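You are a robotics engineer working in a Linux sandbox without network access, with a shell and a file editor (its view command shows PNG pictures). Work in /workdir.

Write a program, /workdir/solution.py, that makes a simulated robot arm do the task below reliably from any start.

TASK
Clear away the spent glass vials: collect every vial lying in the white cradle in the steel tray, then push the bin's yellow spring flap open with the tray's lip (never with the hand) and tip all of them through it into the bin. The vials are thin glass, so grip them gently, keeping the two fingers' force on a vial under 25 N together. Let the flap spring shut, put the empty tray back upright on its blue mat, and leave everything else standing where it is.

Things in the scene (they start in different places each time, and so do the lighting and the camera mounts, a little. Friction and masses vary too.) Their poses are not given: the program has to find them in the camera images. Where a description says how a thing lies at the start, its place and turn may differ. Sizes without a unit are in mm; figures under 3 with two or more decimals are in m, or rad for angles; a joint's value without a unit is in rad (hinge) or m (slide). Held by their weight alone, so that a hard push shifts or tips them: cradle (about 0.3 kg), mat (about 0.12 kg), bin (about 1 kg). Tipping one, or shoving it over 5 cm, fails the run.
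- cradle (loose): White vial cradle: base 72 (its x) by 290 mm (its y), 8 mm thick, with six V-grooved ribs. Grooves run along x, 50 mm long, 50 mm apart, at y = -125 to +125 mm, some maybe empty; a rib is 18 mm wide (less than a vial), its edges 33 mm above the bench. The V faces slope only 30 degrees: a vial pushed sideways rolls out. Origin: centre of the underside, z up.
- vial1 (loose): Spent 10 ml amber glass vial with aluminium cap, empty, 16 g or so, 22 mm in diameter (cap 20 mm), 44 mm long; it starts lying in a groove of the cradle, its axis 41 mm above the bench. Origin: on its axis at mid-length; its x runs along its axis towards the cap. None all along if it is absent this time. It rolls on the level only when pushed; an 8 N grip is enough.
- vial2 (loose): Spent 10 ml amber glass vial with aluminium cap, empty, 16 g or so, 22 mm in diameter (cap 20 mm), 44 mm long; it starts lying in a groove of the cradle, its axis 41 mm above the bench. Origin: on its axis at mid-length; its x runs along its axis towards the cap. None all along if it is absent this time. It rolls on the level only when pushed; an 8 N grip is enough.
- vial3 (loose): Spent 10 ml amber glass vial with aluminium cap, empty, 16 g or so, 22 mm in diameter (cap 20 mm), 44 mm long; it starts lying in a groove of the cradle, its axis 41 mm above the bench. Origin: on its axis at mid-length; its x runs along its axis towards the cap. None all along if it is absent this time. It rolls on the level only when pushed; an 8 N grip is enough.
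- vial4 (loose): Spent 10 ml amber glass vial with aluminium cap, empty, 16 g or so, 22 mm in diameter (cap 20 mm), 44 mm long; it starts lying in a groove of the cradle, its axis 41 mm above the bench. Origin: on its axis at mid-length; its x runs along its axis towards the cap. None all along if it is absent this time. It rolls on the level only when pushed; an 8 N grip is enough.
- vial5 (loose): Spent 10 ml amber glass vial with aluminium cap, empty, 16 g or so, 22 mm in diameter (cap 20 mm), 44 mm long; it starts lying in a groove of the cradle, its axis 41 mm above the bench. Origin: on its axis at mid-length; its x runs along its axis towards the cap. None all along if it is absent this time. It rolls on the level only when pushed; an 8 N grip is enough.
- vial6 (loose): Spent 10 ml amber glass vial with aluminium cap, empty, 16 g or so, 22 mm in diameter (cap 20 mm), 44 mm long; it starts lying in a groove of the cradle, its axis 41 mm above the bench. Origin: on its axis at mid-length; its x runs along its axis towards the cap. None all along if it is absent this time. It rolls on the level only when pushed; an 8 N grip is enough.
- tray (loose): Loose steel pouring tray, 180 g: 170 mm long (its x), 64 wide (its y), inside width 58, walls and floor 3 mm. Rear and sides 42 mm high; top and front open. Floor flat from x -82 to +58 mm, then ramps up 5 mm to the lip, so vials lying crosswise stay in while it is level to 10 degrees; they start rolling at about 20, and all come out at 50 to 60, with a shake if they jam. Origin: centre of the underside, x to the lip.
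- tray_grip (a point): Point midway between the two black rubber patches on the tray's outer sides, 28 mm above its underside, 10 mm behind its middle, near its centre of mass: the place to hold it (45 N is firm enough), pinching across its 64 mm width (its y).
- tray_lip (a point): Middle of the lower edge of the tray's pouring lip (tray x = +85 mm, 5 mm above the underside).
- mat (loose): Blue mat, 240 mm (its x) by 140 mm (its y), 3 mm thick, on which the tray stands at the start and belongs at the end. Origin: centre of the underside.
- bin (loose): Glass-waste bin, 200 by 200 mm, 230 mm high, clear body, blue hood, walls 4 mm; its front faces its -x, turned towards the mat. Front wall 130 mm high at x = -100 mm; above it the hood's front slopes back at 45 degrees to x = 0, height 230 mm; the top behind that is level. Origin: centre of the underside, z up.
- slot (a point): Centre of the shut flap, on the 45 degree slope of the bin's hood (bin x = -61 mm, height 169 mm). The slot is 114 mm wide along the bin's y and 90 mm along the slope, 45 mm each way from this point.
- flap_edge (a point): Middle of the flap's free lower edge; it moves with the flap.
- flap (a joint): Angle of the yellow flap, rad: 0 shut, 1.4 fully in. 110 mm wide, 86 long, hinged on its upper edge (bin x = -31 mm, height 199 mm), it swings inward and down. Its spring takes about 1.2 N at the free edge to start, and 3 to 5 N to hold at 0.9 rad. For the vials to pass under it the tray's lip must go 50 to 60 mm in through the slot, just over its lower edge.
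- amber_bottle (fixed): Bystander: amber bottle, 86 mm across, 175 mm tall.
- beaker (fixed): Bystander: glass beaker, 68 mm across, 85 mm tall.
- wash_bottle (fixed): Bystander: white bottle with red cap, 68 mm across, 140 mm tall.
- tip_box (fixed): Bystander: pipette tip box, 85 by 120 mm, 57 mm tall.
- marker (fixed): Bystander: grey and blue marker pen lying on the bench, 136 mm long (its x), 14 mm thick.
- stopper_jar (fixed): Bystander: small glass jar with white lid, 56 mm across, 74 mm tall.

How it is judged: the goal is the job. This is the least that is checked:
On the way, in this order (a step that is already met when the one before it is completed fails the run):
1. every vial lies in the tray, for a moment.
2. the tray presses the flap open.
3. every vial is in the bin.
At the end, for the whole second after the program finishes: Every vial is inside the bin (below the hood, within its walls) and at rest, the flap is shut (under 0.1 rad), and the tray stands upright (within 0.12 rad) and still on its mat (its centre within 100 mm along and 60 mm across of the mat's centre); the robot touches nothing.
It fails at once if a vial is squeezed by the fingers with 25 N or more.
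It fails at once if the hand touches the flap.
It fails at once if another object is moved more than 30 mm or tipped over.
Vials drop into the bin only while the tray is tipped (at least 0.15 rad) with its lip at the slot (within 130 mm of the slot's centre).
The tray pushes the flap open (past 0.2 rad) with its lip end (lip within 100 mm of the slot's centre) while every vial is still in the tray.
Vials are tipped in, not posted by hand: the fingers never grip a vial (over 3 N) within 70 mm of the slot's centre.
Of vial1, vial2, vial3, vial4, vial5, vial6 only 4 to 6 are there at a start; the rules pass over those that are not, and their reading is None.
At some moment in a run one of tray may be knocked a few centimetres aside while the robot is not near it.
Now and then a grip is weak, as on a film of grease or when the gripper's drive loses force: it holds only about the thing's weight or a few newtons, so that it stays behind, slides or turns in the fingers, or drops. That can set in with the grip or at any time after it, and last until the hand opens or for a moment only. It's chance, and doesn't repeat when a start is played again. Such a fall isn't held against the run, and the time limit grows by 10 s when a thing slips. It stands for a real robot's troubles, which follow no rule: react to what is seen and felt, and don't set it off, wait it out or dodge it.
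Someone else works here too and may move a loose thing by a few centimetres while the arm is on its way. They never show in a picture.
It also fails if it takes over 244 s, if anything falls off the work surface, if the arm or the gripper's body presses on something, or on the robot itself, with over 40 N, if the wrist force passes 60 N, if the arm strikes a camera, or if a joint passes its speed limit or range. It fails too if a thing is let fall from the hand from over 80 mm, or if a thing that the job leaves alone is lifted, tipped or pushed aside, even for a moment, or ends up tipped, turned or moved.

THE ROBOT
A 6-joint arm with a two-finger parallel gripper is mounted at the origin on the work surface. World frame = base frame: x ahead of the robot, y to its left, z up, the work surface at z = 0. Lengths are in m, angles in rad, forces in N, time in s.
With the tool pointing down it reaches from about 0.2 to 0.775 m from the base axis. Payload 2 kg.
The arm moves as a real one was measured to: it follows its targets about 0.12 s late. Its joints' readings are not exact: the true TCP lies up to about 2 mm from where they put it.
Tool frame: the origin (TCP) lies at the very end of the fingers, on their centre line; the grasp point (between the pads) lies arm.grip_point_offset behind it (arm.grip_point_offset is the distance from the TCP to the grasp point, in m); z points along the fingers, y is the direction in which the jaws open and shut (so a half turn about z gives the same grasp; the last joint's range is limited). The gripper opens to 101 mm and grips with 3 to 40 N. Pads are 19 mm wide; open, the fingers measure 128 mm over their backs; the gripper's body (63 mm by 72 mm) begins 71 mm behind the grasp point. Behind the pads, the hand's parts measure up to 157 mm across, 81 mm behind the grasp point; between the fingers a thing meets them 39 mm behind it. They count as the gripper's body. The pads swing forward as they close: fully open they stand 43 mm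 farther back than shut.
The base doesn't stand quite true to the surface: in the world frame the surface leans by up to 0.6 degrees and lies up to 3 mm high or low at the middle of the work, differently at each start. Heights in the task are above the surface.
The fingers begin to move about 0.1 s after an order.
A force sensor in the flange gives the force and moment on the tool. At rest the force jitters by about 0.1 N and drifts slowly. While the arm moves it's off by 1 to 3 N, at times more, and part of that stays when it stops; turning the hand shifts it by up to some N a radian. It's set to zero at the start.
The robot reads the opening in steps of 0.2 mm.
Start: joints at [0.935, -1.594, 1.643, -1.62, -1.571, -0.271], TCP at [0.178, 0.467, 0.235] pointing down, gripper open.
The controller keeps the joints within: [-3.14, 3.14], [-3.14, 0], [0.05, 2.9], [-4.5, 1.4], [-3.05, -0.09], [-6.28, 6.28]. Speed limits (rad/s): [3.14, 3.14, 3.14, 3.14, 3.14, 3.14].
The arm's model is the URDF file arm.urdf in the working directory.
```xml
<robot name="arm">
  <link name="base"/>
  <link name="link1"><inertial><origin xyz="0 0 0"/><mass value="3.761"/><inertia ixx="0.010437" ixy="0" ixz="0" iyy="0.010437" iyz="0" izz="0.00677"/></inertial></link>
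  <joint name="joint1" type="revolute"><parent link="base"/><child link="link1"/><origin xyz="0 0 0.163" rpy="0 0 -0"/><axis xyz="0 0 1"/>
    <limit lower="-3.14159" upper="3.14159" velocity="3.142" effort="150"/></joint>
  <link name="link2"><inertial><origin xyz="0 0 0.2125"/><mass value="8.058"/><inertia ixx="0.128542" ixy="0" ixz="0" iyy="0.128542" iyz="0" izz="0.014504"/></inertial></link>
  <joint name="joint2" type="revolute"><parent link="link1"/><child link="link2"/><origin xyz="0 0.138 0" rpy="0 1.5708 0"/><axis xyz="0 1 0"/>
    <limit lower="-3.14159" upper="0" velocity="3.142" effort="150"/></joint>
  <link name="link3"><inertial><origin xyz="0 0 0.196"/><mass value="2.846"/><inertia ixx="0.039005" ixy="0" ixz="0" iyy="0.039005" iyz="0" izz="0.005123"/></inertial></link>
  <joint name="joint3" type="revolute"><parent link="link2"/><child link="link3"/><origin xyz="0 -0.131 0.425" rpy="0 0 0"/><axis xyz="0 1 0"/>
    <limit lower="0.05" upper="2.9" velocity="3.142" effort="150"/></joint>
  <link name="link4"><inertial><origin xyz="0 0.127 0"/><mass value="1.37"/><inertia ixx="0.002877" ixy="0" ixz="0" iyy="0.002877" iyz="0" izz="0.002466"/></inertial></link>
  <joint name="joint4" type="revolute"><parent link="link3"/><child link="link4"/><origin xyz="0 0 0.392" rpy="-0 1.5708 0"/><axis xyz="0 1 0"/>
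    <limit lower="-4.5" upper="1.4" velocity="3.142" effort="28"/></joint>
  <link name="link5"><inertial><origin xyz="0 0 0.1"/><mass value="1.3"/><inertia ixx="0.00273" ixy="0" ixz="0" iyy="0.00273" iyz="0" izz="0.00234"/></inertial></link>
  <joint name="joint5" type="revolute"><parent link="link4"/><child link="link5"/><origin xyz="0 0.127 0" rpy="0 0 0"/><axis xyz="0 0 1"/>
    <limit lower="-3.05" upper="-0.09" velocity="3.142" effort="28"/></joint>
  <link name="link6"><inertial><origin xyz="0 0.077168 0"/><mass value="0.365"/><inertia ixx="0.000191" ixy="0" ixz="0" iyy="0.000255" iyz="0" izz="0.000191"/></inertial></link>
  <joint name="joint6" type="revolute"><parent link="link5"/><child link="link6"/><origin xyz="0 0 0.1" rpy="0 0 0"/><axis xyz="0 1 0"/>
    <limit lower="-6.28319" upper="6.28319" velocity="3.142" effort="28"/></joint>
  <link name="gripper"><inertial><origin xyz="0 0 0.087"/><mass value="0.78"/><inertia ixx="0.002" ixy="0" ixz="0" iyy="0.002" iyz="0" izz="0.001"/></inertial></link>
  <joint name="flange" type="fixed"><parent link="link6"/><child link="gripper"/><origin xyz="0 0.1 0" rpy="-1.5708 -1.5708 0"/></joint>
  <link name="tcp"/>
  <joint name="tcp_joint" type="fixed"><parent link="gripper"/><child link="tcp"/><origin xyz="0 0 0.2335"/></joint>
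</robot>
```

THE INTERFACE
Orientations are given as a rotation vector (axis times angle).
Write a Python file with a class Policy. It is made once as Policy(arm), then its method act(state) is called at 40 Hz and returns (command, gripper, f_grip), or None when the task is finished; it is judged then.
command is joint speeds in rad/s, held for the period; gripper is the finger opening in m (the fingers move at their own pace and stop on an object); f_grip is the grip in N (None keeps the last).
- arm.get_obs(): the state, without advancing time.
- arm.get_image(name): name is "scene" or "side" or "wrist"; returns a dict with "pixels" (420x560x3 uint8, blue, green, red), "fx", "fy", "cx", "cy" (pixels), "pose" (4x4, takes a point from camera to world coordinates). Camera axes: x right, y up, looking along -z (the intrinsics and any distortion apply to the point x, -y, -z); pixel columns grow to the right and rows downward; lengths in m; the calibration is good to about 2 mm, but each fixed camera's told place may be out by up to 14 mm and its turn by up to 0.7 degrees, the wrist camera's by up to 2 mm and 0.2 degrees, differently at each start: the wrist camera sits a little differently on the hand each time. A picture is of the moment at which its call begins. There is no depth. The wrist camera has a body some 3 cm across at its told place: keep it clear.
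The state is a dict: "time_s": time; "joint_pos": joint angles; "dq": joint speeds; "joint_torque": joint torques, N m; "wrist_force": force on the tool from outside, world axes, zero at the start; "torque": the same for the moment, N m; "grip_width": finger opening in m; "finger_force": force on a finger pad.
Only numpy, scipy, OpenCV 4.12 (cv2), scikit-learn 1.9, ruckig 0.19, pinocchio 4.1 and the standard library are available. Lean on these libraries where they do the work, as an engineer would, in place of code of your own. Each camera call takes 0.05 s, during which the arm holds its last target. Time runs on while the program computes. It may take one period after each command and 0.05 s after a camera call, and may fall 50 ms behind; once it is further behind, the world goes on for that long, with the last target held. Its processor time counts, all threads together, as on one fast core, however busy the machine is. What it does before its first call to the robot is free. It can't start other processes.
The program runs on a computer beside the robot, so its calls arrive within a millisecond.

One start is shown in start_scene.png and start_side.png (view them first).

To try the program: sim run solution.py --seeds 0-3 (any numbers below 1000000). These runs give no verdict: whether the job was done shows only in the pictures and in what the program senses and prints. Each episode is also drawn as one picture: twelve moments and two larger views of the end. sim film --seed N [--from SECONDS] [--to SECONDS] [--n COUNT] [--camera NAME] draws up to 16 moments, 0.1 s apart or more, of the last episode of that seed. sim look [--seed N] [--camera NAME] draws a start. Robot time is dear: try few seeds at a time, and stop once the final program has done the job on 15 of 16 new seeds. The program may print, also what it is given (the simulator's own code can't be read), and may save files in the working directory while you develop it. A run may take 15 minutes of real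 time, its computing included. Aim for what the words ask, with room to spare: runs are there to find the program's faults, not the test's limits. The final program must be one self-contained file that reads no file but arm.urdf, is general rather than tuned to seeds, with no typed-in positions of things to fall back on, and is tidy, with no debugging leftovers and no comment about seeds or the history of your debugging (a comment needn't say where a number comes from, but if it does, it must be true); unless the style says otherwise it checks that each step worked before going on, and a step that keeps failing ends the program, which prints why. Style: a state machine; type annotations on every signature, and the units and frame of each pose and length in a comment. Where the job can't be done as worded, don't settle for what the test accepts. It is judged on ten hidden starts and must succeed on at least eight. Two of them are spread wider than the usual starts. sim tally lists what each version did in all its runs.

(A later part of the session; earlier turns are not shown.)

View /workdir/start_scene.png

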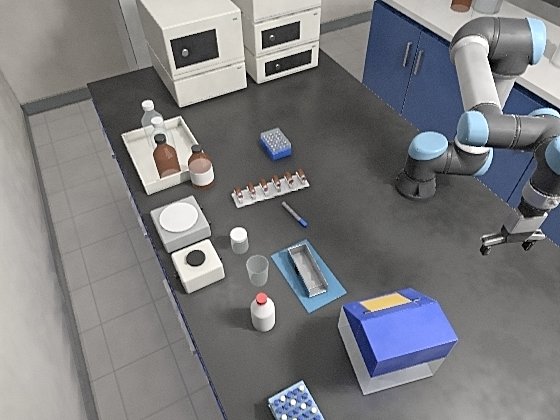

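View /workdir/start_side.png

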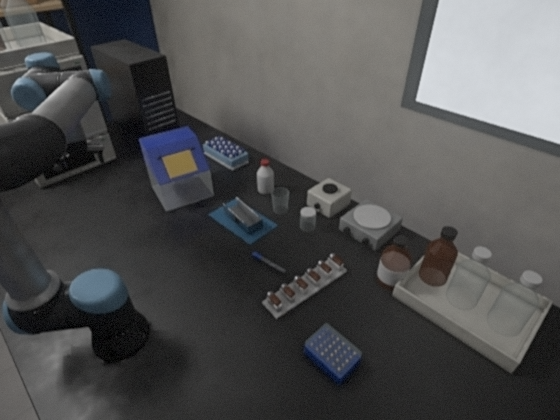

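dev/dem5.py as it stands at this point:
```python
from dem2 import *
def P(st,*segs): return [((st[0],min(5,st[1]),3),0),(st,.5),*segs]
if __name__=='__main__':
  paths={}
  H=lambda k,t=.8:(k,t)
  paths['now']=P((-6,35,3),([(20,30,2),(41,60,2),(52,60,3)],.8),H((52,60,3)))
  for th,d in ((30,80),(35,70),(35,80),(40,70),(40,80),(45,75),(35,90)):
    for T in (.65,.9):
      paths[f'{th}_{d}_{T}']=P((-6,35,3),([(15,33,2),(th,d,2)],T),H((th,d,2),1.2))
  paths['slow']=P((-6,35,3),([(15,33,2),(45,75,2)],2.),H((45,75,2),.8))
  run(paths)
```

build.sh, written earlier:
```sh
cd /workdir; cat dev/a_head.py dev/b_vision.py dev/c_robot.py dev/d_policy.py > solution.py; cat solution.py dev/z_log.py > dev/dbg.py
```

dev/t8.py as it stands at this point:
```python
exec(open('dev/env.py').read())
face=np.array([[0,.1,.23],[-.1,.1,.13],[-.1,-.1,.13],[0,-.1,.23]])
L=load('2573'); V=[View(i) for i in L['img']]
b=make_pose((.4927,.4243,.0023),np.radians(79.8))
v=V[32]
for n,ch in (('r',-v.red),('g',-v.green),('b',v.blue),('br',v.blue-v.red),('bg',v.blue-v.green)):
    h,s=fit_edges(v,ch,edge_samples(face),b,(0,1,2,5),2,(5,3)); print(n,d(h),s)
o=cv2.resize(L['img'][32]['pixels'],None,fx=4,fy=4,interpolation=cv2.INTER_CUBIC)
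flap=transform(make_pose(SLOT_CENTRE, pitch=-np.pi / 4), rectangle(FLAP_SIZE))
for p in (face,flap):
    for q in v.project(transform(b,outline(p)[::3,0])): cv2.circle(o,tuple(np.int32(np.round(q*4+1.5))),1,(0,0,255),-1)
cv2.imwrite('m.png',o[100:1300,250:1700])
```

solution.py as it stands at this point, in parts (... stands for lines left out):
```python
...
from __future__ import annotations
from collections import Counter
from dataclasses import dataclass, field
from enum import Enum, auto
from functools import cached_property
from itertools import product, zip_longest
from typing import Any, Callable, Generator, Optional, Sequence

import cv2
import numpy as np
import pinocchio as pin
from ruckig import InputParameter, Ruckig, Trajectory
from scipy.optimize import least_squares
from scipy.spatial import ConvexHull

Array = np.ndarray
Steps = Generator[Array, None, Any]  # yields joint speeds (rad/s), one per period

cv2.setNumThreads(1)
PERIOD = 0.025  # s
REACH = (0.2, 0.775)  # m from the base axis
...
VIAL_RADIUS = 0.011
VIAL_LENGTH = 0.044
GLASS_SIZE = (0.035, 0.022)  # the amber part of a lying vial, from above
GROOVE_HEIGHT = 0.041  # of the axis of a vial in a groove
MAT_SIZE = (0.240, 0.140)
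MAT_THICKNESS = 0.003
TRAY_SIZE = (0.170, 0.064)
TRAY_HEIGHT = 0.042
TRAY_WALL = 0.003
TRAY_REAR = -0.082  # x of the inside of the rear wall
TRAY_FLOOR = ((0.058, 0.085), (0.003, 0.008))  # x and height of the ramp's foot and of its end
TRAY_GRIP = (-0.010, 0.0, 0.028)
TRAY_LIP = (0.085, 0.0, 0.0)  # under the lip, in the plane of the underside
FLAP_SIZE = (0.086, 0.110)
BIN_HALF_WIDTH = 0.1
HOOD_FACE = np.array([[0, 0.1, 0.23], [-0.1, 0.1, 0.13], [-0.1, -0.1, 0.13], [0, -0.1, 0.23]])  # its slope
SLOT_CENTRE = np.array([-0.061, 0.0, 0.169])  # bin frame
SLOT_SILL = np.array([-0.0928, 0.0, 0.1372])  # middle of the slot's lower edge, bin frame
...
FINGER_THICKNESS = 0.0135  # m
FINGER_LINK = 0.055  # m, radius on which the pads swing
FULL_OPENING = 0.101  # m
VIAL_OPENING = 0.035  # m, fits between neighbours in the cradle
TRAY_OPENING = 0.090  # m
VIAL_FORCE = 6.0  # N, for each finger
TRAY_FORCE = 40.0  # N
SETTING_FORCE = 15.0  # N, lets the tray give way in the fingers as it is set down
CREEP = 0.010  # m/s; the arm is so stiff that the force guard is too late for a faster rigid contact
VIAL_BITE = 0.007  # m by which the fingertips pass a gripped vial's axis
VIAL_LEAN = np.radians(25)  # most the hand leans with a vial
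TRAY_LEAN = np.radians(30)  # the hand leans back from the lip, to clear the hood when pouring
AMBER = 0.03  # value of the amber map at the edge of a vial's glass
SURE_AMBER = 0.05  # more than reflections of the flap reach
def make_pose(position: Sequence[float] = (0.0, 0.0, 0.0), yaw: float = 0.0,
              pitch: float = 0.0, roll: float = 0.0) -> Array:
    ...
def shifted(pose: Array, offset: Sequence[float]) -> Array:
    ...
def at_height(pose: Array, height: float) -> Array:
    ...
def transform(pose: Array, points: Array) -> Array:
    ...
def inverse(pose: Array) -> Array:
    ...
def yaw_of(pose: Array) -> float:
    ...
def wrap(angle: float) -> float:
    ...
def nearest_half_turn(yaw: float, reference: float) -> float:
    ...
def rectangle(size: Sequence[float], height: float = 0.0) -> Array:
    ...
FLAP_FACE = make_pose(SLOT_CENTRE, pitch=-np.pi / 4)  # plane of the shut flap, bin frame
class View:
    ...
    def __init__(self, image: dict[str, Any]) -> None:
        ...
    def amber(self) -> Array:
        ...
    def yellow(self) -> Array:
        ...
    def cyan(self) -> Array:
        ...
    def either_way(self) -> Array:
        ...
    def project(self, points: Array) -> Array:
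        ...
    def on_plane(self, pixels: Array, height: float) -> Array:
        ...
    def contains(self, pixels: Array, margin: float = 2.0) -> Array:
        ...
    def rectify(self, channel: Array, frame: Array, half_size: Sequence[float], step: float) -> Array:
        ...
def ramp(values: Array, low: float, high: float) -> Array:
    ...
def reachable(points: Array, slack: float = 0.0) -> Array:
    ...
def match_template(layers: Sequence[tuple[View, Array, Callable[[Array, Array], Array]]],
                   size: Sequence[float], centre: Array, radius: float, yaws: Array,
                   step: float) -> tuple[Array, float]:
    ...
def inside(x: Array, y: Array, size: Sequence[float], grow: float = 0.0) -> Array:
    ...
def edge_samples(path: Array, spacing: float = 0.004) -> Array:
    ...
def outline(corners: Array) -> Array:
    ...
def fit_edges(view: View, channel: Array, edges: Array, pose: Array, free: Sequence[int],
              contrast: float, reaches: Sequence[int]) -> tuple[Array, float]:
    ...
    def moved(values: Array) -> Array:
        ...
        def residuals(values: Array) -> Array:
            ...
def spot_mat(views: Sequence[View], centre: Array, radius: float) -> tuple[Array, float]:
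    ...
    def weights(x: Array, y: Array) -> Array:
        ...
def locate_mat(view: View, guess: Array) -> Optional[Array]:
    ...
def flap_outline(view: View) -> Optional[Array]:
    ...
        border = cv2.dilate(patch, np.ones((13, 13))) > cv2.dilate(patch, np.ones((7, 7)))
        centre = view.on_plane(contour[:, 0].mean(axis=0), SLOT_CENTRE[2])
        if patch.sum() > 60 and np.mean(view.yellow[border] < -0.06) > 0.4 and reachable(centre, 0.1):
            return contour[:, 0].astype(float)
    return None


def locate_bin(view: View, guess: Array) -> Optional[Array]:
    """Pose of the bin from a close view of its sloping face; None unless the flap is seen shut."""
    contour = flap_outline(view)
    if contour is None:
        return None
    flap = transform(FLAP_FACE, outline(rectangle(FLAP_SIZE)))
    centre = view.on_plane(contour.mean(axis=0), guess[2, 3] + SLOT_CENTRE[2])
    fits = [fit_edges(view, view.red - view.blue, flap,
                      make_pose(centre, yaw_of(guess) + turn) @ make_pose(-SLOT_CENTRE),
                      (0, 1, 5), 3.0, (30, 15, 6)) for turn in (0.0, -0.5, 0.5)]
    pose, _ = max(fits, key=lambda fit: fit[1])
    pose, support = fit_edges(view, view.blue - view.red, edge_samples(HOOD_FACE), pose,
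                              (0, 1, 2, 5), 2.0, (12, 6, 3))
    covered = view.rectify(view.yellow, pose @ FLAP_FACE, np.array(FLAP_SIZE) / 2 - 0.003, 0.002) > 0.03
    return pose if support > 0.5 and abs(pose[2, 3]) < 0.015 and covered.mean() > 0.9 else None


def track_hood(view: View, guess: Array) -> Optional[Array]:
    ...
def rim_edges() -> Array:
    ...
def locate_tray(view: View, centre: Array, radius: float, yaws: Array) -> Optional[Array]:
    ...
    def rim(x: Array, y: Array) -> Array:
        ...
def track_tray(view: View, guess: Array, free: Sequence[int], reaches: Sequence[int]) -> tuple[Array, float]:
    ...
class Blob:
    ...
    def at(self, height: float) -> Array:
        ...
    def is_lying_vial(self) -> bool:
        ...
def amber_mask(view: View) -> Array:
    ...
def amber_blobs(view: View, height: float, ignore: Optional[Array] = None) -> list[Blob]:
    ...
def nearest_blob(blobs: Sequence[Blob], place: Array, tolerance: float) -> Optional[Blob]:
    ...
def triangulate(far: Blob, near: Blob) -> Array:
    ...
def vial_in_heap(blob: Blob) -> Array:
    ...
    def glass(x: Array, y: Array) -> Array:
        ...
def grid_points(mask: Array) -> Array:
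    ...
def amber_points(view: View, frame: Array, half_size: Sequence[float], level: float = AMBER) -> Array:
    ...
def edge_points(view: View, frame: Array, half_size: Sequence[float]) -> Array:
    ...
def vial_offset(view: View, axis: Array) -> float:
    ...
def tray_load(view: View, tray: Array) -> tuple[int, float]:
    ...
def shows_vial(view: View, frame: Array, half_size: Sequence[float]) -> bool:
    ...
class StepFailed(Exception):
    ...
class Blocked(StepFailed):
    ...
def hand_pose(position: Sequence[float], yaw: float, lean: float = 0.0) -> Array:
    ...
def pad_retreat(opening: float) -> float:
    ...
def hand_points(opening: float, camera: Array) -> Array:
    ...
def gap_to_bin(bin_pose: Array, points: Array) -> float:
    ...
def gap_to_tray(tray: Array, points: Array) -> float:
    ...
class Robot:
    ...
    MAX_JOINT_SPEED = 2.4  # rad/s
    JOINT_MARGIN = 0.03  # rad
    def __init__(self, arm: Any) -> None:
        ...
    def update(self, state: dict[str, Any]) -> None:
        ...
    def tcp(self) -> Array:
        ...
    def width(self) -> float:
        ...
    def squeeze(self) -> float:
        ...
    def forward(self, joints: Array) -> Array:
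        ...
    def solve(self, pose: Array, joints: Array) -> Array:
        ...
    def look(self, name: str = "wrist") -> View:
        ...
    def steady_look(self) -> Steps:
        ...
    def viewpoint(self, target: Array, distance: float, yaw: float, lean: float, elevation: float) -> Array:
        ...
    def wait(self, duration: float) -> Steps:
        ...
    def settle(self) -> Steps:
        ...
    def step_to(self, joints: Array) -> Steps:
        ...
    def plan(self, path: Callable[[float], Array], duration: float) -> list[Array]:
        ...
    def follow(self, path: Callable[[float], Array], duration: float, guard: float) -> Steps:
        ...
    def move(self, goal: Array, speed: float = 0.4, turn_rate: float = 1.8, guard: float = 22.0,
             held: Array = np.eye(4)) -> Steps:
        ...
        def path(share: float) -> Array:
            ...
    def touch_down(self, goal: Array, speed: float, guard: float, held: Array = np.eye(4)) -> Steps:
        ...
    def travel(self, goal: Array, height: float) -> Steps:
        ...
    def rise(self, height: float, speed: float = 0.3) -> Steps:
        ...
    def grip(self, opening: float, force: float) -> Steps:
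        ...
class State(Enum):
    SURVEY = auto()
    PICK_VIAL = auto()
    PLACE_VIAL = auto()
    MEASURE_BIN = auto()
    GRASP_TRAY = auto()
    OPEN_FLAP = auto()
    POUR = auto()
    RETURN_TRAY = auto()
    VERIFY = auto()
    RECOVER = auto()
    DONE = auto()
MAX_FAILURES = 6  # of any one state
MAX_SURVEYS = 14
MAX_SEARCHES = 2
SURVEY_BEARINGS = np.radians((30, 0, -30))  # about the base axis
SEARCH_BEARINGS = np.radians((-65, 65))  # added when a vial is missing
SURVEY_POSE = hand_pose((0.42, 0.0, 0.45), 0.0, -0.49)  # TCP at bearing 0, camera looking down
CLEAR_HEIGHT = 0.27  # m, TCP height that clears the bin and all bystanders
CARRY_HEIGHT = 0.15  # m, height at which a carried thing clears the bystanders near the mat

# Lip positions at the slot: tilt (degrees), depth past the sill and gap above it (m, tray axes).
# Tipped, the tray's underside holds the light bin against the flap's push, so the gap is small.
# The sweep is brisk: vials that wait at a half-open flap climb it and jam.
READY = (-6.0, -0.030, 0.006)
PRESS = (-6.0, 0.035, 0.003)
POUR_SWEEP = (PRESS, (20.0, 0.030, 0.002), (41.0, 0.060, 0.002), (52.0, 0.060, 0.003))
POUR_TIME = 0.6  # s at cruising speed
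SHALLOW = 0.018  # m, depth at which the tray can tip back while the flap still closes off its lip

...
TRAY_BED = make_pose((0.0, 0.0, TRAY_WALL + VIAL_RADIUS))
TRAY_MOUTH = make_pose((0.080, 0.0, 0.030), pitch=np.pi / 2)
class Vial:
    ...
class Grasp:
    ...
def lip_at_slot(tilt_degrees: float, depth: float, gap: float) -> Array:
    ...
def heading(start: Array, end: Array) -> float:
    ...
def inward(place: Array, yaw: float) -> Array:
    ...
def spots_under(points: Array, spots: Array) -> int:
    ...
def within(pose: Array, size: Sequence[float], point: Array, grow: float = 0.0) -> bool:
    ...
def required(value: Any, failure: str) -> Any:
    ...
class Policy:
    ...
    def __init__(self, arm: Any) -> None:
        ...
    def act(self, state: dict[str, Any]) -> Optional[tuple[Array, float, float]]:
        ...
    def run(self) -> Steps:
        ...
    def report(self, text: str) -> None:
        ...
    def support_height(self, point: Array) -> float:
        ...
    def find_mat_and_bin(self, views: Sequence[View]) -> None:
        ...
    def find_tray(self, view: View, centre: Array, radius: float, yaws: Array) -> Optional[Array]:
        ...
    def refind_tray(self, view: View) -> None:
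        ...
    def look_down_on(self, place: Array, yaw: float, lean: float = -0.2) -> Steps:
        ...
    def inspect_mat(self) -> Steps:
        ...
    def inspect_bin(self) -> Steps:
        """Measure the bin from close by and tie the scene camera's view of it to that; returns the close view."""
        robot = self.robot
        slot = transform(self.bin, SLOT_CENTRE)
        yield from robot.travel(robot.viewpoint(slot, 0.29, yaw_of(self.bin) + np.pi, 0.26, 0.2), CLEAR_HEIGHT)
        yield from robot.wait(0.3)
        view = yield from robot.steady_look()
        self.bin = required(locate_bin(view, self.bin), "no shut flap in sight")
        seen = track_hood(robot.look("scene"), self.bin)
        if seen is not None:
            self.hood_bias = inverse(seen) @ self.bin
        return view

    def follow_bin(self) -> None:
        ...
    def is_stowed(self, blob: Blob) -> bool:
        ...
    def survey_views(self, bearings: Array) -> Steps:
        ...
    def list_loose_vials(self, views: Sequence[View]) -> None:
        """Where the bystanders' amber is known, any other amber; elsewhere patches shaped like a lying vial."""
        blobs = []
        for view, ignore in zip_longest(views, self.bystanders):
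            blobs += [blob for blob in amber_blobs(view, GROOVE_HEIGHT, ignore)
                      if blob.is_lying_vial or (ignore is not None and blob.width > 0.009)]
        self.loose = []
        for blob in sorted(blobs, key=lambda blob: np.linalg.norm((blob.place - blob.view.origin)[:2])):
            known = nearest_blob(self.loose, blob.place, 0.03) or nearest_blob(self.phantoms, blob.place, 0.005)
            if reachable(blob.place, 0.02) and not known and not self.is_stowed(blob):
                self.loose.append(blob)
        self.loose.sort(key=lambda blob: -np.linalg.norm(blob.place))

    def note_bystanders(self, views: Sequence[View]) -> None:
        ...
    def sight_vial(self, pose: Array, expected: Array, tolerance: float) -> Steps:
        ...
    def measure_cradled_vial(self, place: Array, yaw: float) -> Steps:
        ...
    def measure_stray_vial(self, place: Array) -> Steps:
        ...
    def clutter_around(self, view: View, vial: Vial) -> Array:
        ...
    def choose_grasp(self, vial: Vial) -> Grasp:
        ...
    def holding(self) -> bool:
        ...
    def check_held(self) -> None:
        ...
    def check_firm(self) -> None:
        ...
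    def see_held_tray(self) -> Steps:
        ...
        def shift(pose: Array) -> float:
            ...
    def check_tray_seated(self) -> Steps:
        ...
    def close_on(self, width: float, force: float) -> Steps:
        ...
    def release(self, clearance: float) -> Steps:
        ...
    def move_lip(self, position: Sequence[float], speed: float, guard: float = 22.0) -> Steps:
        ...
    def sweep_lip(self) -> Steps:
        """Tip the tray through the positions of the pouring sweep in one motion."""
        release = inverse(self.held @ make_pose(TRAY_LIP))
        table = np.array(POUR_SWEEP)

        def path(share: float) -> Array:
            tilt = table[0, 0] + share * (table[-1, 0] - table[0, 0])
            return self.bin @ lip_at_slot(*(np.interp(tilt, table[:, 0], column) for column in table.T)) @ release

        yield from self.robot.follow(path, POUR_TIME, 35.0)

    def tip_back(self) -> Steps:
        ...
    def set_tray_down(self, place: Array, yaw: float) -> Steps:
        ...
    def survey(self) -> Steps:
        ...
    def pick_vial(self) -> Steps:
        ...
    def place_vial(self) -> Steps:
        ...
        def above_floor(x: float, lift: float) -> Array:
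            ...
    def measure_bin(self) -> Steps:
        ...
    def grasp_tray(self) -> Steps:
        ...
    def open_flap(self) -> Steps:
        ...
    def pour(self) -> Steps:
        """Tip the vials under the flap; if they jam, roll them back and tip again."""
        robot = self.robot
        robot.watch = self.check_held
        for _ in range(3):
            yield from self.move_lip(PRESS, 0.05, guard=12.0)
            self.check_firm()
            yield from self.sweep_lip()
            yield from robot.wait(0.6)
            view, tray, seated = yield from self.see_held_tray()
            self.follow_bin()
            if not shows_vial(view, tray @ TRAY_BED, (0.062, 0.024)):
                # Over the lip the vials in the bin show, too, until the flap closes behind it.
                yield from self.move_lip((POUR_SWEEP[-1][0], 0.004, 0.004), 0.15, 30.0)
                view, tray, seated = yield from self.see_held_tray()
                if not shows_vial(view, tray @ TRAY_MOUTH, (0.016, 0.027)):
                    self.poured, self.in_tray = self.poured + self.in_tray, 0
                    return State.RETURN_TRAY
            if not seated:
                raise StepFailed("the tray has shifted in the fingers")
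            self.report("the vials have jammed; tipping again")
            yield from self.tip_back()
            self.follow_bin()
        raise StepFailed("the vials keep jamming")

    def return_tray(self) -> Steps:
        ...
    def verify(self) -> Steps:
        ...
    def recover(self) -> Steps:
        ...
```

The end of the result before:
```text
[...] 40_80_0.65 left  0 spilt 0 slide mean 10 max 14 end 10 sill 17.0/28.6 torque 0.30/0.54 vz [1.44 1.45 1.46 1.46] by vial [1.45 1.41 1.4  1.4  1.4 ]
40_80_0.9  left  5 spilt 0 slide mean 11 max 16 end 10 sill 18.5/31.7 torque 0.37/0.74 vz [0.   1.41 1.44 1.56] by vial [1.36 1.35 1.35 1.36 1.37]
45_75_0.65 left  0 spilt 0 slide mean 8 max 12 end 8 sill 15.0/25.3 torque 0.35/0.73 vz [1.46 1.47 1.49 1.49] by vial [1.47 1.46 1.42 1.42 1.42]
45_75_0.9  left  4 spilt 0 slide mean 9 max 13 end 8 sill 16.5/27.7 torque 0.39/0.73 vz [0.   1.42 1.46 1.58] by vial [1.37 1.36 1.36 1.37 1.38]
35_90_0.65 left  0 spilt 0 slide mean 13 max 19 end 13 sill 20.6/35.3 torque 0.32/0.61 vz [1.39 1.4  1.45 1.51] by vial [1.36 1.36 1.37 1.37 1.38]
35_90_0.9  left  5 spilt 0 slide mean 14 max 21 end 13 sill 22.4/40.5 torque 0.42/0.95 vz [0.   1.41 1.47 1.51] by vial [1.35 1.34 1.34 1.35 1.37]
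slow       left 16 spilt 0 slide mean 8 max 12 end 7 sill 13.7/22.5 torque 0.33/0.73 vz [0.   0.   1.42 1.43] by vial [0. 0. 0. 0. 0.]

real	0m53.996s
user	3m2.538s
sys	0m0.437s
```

```bash
cd /workdir && cat > dev/dem6.py <<'E'
from dem5 import *
if __name__=='__main__':
  paths={}
  for th,d in ((36,85),(40,85),(38,92)):
    for t1,d1 in ((15,33),(22,30),(18,24)):
      for T in (.6,.72):
        for g in (2,5):
          paths[f'{th}/{d} {t1}/{d1} T{T} g{g}']=P((-6,max(d1,30),3),([(t1,d1,g),(th,d,g)],T),((th,d,g),1.0))
  run(paths)
E
python3 dev/dem6.py | cut -c1-150
```

```text
36/85 15/33 T0.6 g2 left  0 spilt 0 slide mean 12 max 17 end 11 sill 18.5/31.4 torque 0.31/0.54 vz [1.4  1.42 1.43 1.44] by vial [1.41 1.39 1.39 1.39 
36/85 15/33 T0.6 g5 left  0 spilt 0 slide mean 18 max 24 end 18 sill 22.6/35.3 torque 0.42/0.76 vz [1.42 1.45 1.46 1.5 ] by vial [1.44 1.4  1.4  1.4  
36/85 15/33 T0.72 g2 left  0 spilt 0 slide mean 12 max 18 end 12 sill 19.6/34.2 torque 0.34/0.70 vz [1.41 1.44 1.49 1.5 ] by vial [1.4  1.38 1.39 1.39
36/85 15/33 T0.72 g5 left  0 spilt 0 slide mean 19 max 24 end 19 sill 23.9/36.2 torque 0.47/0.89 vz [1.41 1.48 1.53 1.56] by vial [1.38 1.38 1.39 1.4 
36/85 22/30 T0.6 g2 left  0 spilt 0 slide mean 9 max 13 end 9 sill 12.6/21.9 torque 0.26/0.30 vz [1.42 1.43 1.45 1.45] by vial [1.43 1.39 1.38 1.38 1.
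36/85 22/30 T0.6 g5 left  0 spilt 0 slide mean 16 max 20 end 15 sill 15.9/25.7 torque 0.29/0.41 vz [1.44 1.45 1.46 1.47] by vial [1.45 1.41 1.4  1.4  
36/85 22/30 T0.72 g2 left  0 spilt 0 slide mean 9 max 14 end 9 sill 12.9/22.7 torque 0.25/0.33 vz [1.43 1.46 1.5  1.54] by vial [1.38 1.37 1.39 1.4  1
36/85 22/30 T0.72 g5 left  0 spilt 0 slide mean 16 max 20 end 16 sill 16.6/26.8 torque 0.30/0.50 vz [1.41 1.49 1.54 1.56] by vial [1.38 1.38 1.39 1.4 
36/85 18/24 T0.6 g2 left  0 spilt 0 slide mean 10 max 14 end 10 sill 13.9/23.8 torque 0.28/0.32 vz [1.39 1.41 1.44 1.45] by vial [1.38 1.38 1.38 1.38 
36/85 18/24 T0.6 g5 left  0 spilt 0 slide mean 16 max 21 end 16 sill 17.4/27.7 torque 0.33/0.47 vz [1.41 1.43 1.47 1.47] by vial [1.4 1.4 1.4 1.4 1.4]
36/85 18/24 T0.72 g2 left  0 spilt 0 slide mean 10 max 14 end 10 sill 14.4/25.1 torque 0.27/0.40 vz [1.42 1.44 1.47 1.48] by vial [1.4  1.39 1.4  1.4 
36/85 18/24 T0.72 g5 left  0 spilt 0 slide mean 17 max 21 end 16 sill 18.3/29.4 torque 0.34/0.61 vz [1.42 1.48 1.54 1.56] by vial [1.39 1.38 1.4  1.4 
40/85 15/33 T0.6 g2 left  0 spilt 0 slide mean 10 max 15 end 10 sill 17.7/29.3 torque 0.45/0.78 vz [1.4  1.43 1.44 1.44] by vial [1.43 1.39 1.37 1.38 
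40/85 15/33 T0.6 g5 left  0 spilt 0 slide mean 17 max 21 end 16 sill 22.1/33.6 torque 0.37/0.64 vz [1.43 1.44 1.45 1.46] by vial [1.44 1.41 1.39 1.4  
40/85 15/33 T0.72 g2 left  0 spilt 0 slide mean 11 max 16 end 10 sill 19.1/32.4 torque 0.44/0.78 vz [1.43 1.44 1.46 1.47] by vial [1.42 1.38 1.39 1.39
40/85 15/33 T0.72 g5 left  0 spilt 0 slide mean 17 max 22 end 16 sill 24.0/36.5 torque 0.44/0.80 vz [1.44 1.45 1.5  1.55] by vial [1.43 1.4  1.4  1.41
40/85 22/30 T0.6 g2 left  0 spilt 0 slide mean 8 max 12 end 8 sill 11.9/20.4 torque 0.50/0.84 vz [1.41 1.43 1.44 1.44] by vial [1.43 1.4  1.36 1.38 1.
40/85 22/30 T0.6 g5 left  0 spilt 0 slide mean 14 max 18 end 14 sill 15.3/24.3 torque 0.29/0.36 vz [1.43 1.44 1.46 1.46] by vial [1.44 1.42 1.38 1.39 
40/85 22/30 T0.72 g2 left  0 spilt 0 slide mean 8 max 12 end 8 sill 12.3/21.4 torque 0.49/0.84 vz [1.43 1.45 1.47 1.48] by vial [1.38 1.37 1.4  1.39 1
40/85 22/30 T0.72 g5 left  0 spilt 0 slide mean 14 max 19 end 14 sill 16.2/25.8 torque 0.29/0.45 vz [1.45 1.47 1.52 1.57] by vial [1.37 1.38 1.41 1.41
40/85 18/24 T0.6 g2 left  0 spilt 0 slide mean 8 max 13 end 8 sill 12.8/21.7 torque 0.51/0.84 vz [1.4  1.42 1.44 1.46] by vial [1.41 1.39 1.37 1.37 1.
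40/85 18/24 T0.6 g5 left  0 spilt 0 slide mean 14 max 19 end 14 sill 16.4/25.7 torque 0.31/0.39 vz [1.41 1.44 1.45 1.46] by vial [1.44 1.41 1.38 1.39 
40/85 18/24 T0.72 g2 left  0 spilt 0 slide mean 9 max 13 end 8 sill 13.5/23.2 torque 0.50/0.86 vz [1.43 1.44 1.46 1.47] by vial [1.43 1.39 1.39 1.4  1
40/85 18/24 T0.72 g5 left  0 spilt 0 slide mean 15 max 19 end 14 sill 17.6/27.7 torque 0.31/0.50 vz [1.45 1.46 1.51 1.53] by vial [1.45 1.4  1.4  1.41
38/92 15/33 T0.6 g2 left  0 spilt 0 slide mean 12 max 17 end 11 sill 19.8/32.8 torque 0.62/0.87 vz [1.39 1.4  1.41 1.42] by vial [1.4  1.36 1.35 1.36 
38/92 15/33 T0.6 g5 left  0 spilt 0 slide mean 18 max 23 end 17 sill 24.4/37.2 torque 0.42/0.87 vz [1.41 1.42 1.43 1.43] by vial [1.42 1.38 1.37 1.38 
38/92 15/33 T0.72 g2 left  0 spilt 0 slide mean 12 max 18 end 11 sill 21.2/36.2 torque 0.64/0.86 vz [1.4  1.41 1.44 1.46] by vial [1.39 1.35 1.37 1.37
38/92 15/33 T0.72 g5 left  0 spilt 0 slide mean 19 max 25 end 18 sill 26.5/41.0 torque 0.46/0.86 vz [1.42 1.43 1.44 1.47] by vial [1.41 1.37 1.39 1.38
38/92 22/30 T0.6 g2 left  0 spilt 0 slide mean 9 max 13 end 9 sill 13.2/22.4 torque 0.70/0.90 vz [1.39 1.4  1.41 1.42] by vial [1.4  1.38 1.34 1.35 1.
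38/92 22/30 T0.6 g5 left  0 spilt 0 slide mean 15 max 20 end 15 sill 16.7/26.4 torque 0.40/0.85 vz [1.41 1.42 1.43 1.43] by vial [1.42 1.39 1.36 1.37 
38/92 22/30 T0.72 g2 left  0 spilt 0 slide mean 9 max 13 end 9 sill 13.6/23.4 torque 0.72/0.86 vz [1.4  1.43 1.45 1.46] by vial [1.34 1.35 1.38 1.37 1
38/92 22/30 T0.72 g5 left  0 spilt 0 slide mean 16 max 20 end 15 sill 17.6/27.9 torque 0.40/0.85 vz [1.42 1.45 1.46 1.48] by vial [1.35 1.36 1.39 1.38
38/92 18/24 T0.6 g2 left  0 spilt 0 slide mean 9 max 14 end 9 sill 14.6/24.4 torque 0.67/0.86 vz [1.38 1.4  1.41 1.42] by vial [1.4  1.37 1.35 1.36 1.
38/92 18/24 T0.6 g5 left  0 spilt 0 slide mean 16 max 20 end 15 sill 18.3/28.5 torque 0.42/0.85 vz [1.4  1.42 1.43 1.44] by vial [1.42 1.39 1.37 1.38 
38/92 18/24 T0.72 g2 left  0 spilt 0 slide mean 10 max 14 end 9 sill 15.3/26.1 torque 0.69/0.86 vz [1.41 1.42 1.44 1.47] by vial [1.4  1.35 1.37 1.37 
38/92 18/24 T0.72 g5 left  0 spilt 0 slide mean 16 max 21 end 16 sill 19.6/30.7 torque 0.43/0.88 vz [1.42 1.44 1.46 1.48] by vial [1.42 1.37 1.38 1.38
```

```bash
cd /workdir && mkdir -p dev/keep && cp solution.py dev/keep/v18.py && cp dev/[a-d]_*.py dev/keep/ && python3 - <<'E'
exec(open('dev/ed.py').read())
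between(D,"# The sweep is brisk:","SHALLOW =",'''# The sweep is brisk, as vials that wait at a half-open flap climb it and jam. It ends deep and
# not too steep, so that they leave low down and slowly; the steeper tilt then clears any stragglers.
READY = (-6.0, -0.030, 0.006)
PRESS = (-6.0, 0.035, 0.003)
POUR_SWEEP = (PRESS, (20.0, 0.030, 0.002), (38.0, 0.085, 0.003))
POUR_TIME = 0.42  # s at cruising speed
STEEP = (52.0, 0.060, 0.004)
''')
sub(D,'''        table = np.array(POUR_SWEEP)

        def path(share: float) -> Array:
            tilt = table[0, 0] + share * (table[-1, 0] - table[0, 0])
            return self.bin @ lip_at_slot(*(np.interp(tilt, table[:, 0], column) for column in table.T)) @ release
''','''        tilts = np.array(POUR_SWEEP)[:, 0]
        positions = PchipInterpolator((tilts - tilts[0]) / np.ptp(tilts), POUR_SWEEP)

        def path(share: float) -> Array:
            return self.bin @ lip_at_slot(*positions(share)) @ release
''')
sub(A,"from scipy.optimize","from scipy.interpolate import PchipInterpolator\nfrom scipy.optimize")
sub(D,'''            yield from robot.wait(0.6)
            view, tray, seated = yield from self.see_held_tray()
            self.follow_bin()
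''','''            yield from robot.wait(0.6)
            yield from self.see_held_tray()
            self.follow_bin()
            yield from self.move_lip(STEEP, 0.06, 30.0)
            yield from robot.wait(0.3)
            view, tray, seated = yield from self.see_held_tray()
''')
sub(D,"(POUR_SWEEP[-1][0], 0.004, 0.004)","(STEEP[0], 0.004, 0.004)")
sub(D,"nearest_blob(self.loose, blob.place, 0.03) or","nearest_blob(self.loose, blob.place, 0.038) or")
E
sh dev/build.sh; cat > dev/inj6.py <<'E'
_po=Policy.pour
def _p(self):
    yield from _po(self); return State.DONE
Policy.pour=_p
E
for s in 202 203; do (cat dev/dbg.py dev/inj6.py; echo "# $s") > dev/dbgp.py; sim run dev/dbgp.py --seeds $s | grep -v "loose\|drawn"; sim tally | tail -2 | head -1; done
```

```text
seed 202: ran (111.49 s, 0.72 s of it while the program computed)
  peaks (forces smoothed over 0.04 s; joint_speed as a share of its limit): {'wrist_N': 10.69, 'joint_speed': 0.72}; upsets: ['tray knocked at 19.7 s']
  printed:
    saved 2444a
1 run
version 20, dev/dbgp.py: 1 runs, on seeds 202; peak wrist force 11 N, highest fall 82 mm, largest shift of a thing to be left alone 0 mm
seed 203: ran (80.17 s, 0.79 s of it while the program computed)
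  peaks (forces smoothed over 0.04 s; joint_speed as a share of its limit): {'wrist_N': 8.92, 'joint_speed': 0.75}; upsets: ['tray knocked at 22.2 s']
  printed:
    saved 2472a
1 run
version 21, dev/dbgp.py: 1 runs, on seeds 203; peak wrist force 9 N, highest fall 86 mm, largest shift of a thing to be left alone 0 mm
```

```bash
cd /workdir && for k in 2444a 2472a; do sed -n '/== open_flap/,$p' data/r_$k.txt | awk '!/track_tray/ || !s[$2]++'; done; T=$(grep "== pour" data/r_2444a.txt | cut -d' ' -f1); sim film --seed 202 --from $(python3 -c "print($T+0.3)") --to $(python3 -c "print($T+1.8)") --n 16 --camera wrist; python3 - <<'E'
exec(open('dev/env.py').read())
L=load('2444a'); t0=float([l for l in L['log'] if '== pour' in l][0].split()[0])
import dbg
R=Robot.__new__(Robot); R.model=pin.buildModelFromUrdf('arm.urdf'); R.data=R.model.createData(); R.tcp_frame=R.model.getFrameId('tcp')
reach=make_pose((0,0,.015+pad_retreat(.064)-.001)); held=inverse(hand_pose(TRAY_GRIP,np.pi,TRAY_LEAN)@reach)
import re
m=re.search(r'\[(.*?)\]@(\S+)',[l for l in L['log'] if 'locate_bin' in l and '@' in l][0]); b=make_pose([float(x) for x in m[1].split()],np.radians(float(m[2])))
def st(T):
    l=inverse(make_pose(SLOT_SILL))@inverse(b)@T@held@make_pose(TRAY_LIP); th=pin.rpy.matrixToRpy(l[:3,:3])[1]; p=l[:3,:3].T@l[:3,3]
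    return np.r_[np.degrees(th),p*1000].round(1)
for s in L['tr']:
    if t0<s['time_s']<t0+1.4: print(round(s['time_s']-t0,2),st(s['tcp']),st(R.forward(np.array(s['joint_pos']))),(b[:3,:3].T@s['wrist_force']).round(1))
E
```

```text
99.8 #39 == open_flap
104.0 #40 track_tray [-0.      0.     -0.0004] [0.  0.3 0. ] 0.9123
104.0 #41 track_hood [0.4793 0.4082 0.0025]@64.2 0.8255
106.0 #42 track_tray [ 0.      0.     -0.0003] [0.  0.1 0. ] 0.9123
106.0 #43 track_hood [0.4791 0.408  0.0025]@64.2 0.8511
106.0 #43 == pour
107.8 #44 track_tray [ 0.0004 -0.      0.    ] [ 0.  -0.9  0. ] 0.7953
107.8 #45 track_hood [0.4846 0.4189 0.0025]@64.2 0.8511
109.0 #46 track_tray [-0.0001 -0.     -0.0003] [ 0.  -0.5  0. ] 0.8480
109.0 #46 shows_vial False 
109.9 #47 track_tray [ 0.     -0.     -0.0002] [ 0.  -0.7  0. ] 0.8538
109.9 #47 shows_vial False 
70.8 #31 == open_flap
72.8 #32 track_tray [ 0.0001  0.     -0.0001] [ 0.  -0.1  0. ] 0.8655
72.8 #33 track_hood [0.5234 0.3807 0.0005]@80.4 0.8638
74.5 #34 track_tray [ 0.0001  0.     -0.0001] [ 0. -0.  0.] 0.8772
74.5 #35 track_hood [0.5235 0.3809 0.0005]@80.3 0.8979
74.5 #35 == pour
76.3 #36 track_tray [-0.      0.      0.0016] [ 0.  -0.3  0. ] 0.5906
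76.3 #37 track_hood [0.5238 0.3854 0.0005]@80.3 0.8553
77.8 #38 track_tray [0.0001 0.     0.0002] [ 0.  -0.3  0. ] 0.8655
77.8 #38 shows_vial False 
78.7 #39 track_tray [ 0.0003 -0.      0.0003] [-0.  -0.4  0. ] 0.8889
78.7 #39 shows_vial False 
picture: /workdir/pics/part_10_202.png
0.12 [-6.  35.6 -0.2  2.9] [-5.9 35.2 -0.1  2.5] [-5.9 -1.8 -4. ]
0.14 [-6.  35.6 -0.2  2.9] [-5.9 35.2 -0.1  2.5] [-6.3 -2.4 -3.8]
0.17 [-6.  35.5 -0.1  2.9] [-5.9 35.2 -0.1  2.5] [-6.1 -2.5 -3.9]
0.19 [-6.  35.5 -0.1  2.9] [-5.9 35.2 -0.1  2.5] [-6.1 -2.4 -3.8]
0.22 [-6.  35.4 -0.1  2.9] [-5.9 35.2 -0.1  2.5] [-5.9 -2.7 -4. ]
0.24 [-6.  35.4 -0.   2.9] [-5.9 35.2 -0.1  2.5] [-5.7 -2.2 -3.8]
0.27 [-6.  35.3  0.   2.9] [-5.9 35.2 -0.1  2.5] [-5.8 -2.6 -3.8]
0.29 [-6.  35.3  0.   2.9] [-5.9 35.1 -0.1  2.5] [-5.6 -2.5 -3.8]
0.32 [-6.  35.3  0.   2.9] [-5.9 35.1 -0.1  2.5] [-6.2 -2.7 -3.6]
0.34 [-6.  35.3  0.   2.9] [-5.9 35.1 -0.   2.6] [-5.9 -2.8 -3.2]
0.37 [-6.  35.3  0.   2.9] [-5.9 35.  -0.   2.6] [-6.  -2.6 -3.7]
0.39 [-5.9 35.2  0.   2.9] [-5.9 35.  -0.   2.6] [-5.8 -3.  -3.6]
0.42 [-5.7 35.1  0.   2.9] [-5.9 35.   0.   2.6] [-6.  -2.8 -3.7]
0.44 [-5.2 34.9  0.   2.9] [-5.9 35.   0.1  2.5] [-5.7 -3.  -3.4]
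0.47 [-4.5 34.5  0.   2.8] [-5.8 34.9  0.1  2.5] [-5.7 -2.4 -3.7]
0.49 [-3.4 34.   0.   2.7] [-5.6 34.7  0.1  2.4] [-6.2 -2.5 -3.9]
0.52 [-2.1 33.4  0.   2.6] [-5.2 34.5  0.2  2.2] [-7.  -2.5 -3.6]
0.54 [-0.5 32.8  0.   2.5] [-4.7 34.1  0.2  2. ] [-6.6 -1.7 -4.9]
0.57 [ 1.4 32.1  0.   2.4] [-3.9 33.6  0.2  1.7] [-6.9 -2.3 -4.9]
0.59 [ 3.6 31.6  0.   2.3] [-2.9 33.1  0.2  1.5] [-7.  -2.1 -5. ]
0.62 [ 6.  31.1  0.   2.2] [-1.6 32.6  0.2  1.2] [-7.8 -1.6 -5.5]
0.64 [ 8.6 30.7  0.   2.2] [-0.  32.1  0.1  0.9] [-7.8 -1.7 -5.2]
0.67 [11.2 30.5  0.   2.1] [ 1.8 31.6  0.1  0.7] [-7.2 -2.6 -3. ]
0.69 [13.8 30.4  0.   2.1] [ 3.8 31.2  0.   0.5] [-7.3 -2.4 -3.9]
0.72 [16.4 30.3  0.   2.1] [ 6.  30.9 -0.   0.4] [-7.7 -2.  -2.3]
0.74 [19.  30.3  0.   2.1] [ 8.3 30.7 -0.1  0.4] [-6.  -2.1 -2.1]
0.77 [21.6 31.   0.   2.1] [10.7 30.6 -0.1  0.5] [-7.  -1.7 -1.3]
0.79 [24.2 34.7  0.   2.2] [13.2 30.6 -0.1  0.6] [-6.3 -2.3 -1.8]
0.82 [26.8 40.8  0.   2.3] [15.7 30.9 -0.1  0.7] [-7.8 -2.3 -0.9]
0.84 [29.1 48.3  0.   2.4] [18.3 32.  -0.2  0.8] [-8.2 -1.3  1.1]
0.87 [31.2 56.2  0.   2.6] [20.8 34.3 -0.4  1.1] [-8.5 -3.   1.3]
0.89 [33.  63.6  0.   2.7] [23.2 37.9 -0.6  1.3] [-10.1  -2.3   3.2]
0.92 [34.6 70.2  0.   2.8] [25.6 42.6 -0.8  1.6] [-7.6 -2.1  3.4]
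0.94 [35.8 75.6  0.   3. ] [27.8 48.3 -1.   1.8] [-7.9 -2.1  2.2]
0.97 [36.7 79.7  0.   3. ] [29.8 54.4 -1.   1.9] [-5.  -0.1  1.4]
0.99 [37.4 82.5  0.   3.1] [31.6 60.6 -0.9  2.2] [-0.  -0.9 15.8]
1.02 [37.8 84.2  0.   3.1] [33.1 66.5 -0.9  2.9] [ 1.8 -3.   6.6]
1.04 [37.9 85.   0.   3.2] [34.3 71.6 -0.8  3.1] [ 1.1 -2.1  7.7]
1.07 [38.  85.2  0.   3.2] [35.4 75.8 -0.6  3.2] [-0.4 -3.6  8.8]
1.09 [38.  85.3  0.   3.2] [36.2 79.  -0.4  3.3] [ 0.1 -3.1  8.1]
1.12 [38.  85.3  0.   3.2] [36.7 81.4 -0.3  3.4] [-0.2 -3.2  9.2]
1.14 [38.  85.3  0.   3.2] [37.1 82.9 -0.2  3.5] [-0.8 -2.6  8.4]
1.17 [38.  85.3  0.   3.2] [37.4 83.9 -0.1  3.5] [-0.8 -2.8  8.5]
1.19 [38.  85.3  0.   3.2] [37.6 84.5 -0.1  3.6] [-2.  -3.   6.7]
1.22 [38.  85.3  0.   3.2] [37.7 84.9 -0.1  3.6] [-2.  -2.5  7.6]
1.24 [38.  85.3  0.   3.2] [37.8 85.  -0.1  3.7] [-1.7 -2.   7.4]
1.27 [38.  85.3  0.   3.2] [37.8 85.1 -0.1  3.7] [-2.1 -1.9  6.8]
1.29 [38.  85.3  0.   3.2] [37.9 85.2 -0.1  3.7] [-1.6 -3.   6. ]
1.32 [38.  85.3  0.   3.2] [37.9 85.2 -0.2  3.7] [-1.6 -3.2  6. ]
1.34 [38.  85.3  0.   3.2] [37.9 85.2 -0.2  3.7] [-1.9 -2.6  6. ]
1.37 [38.  85.3  0.   3.2] [37.9 85.3 -0.2  3.7] [-1.1 -3.5  4.6]
1.39 [38.  85.3  0.   3.2] [37.9 85.3 -0.2  3.7] [-1.1 -3.9  4.6]
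```

View /workdir/pics/part_10_202.png

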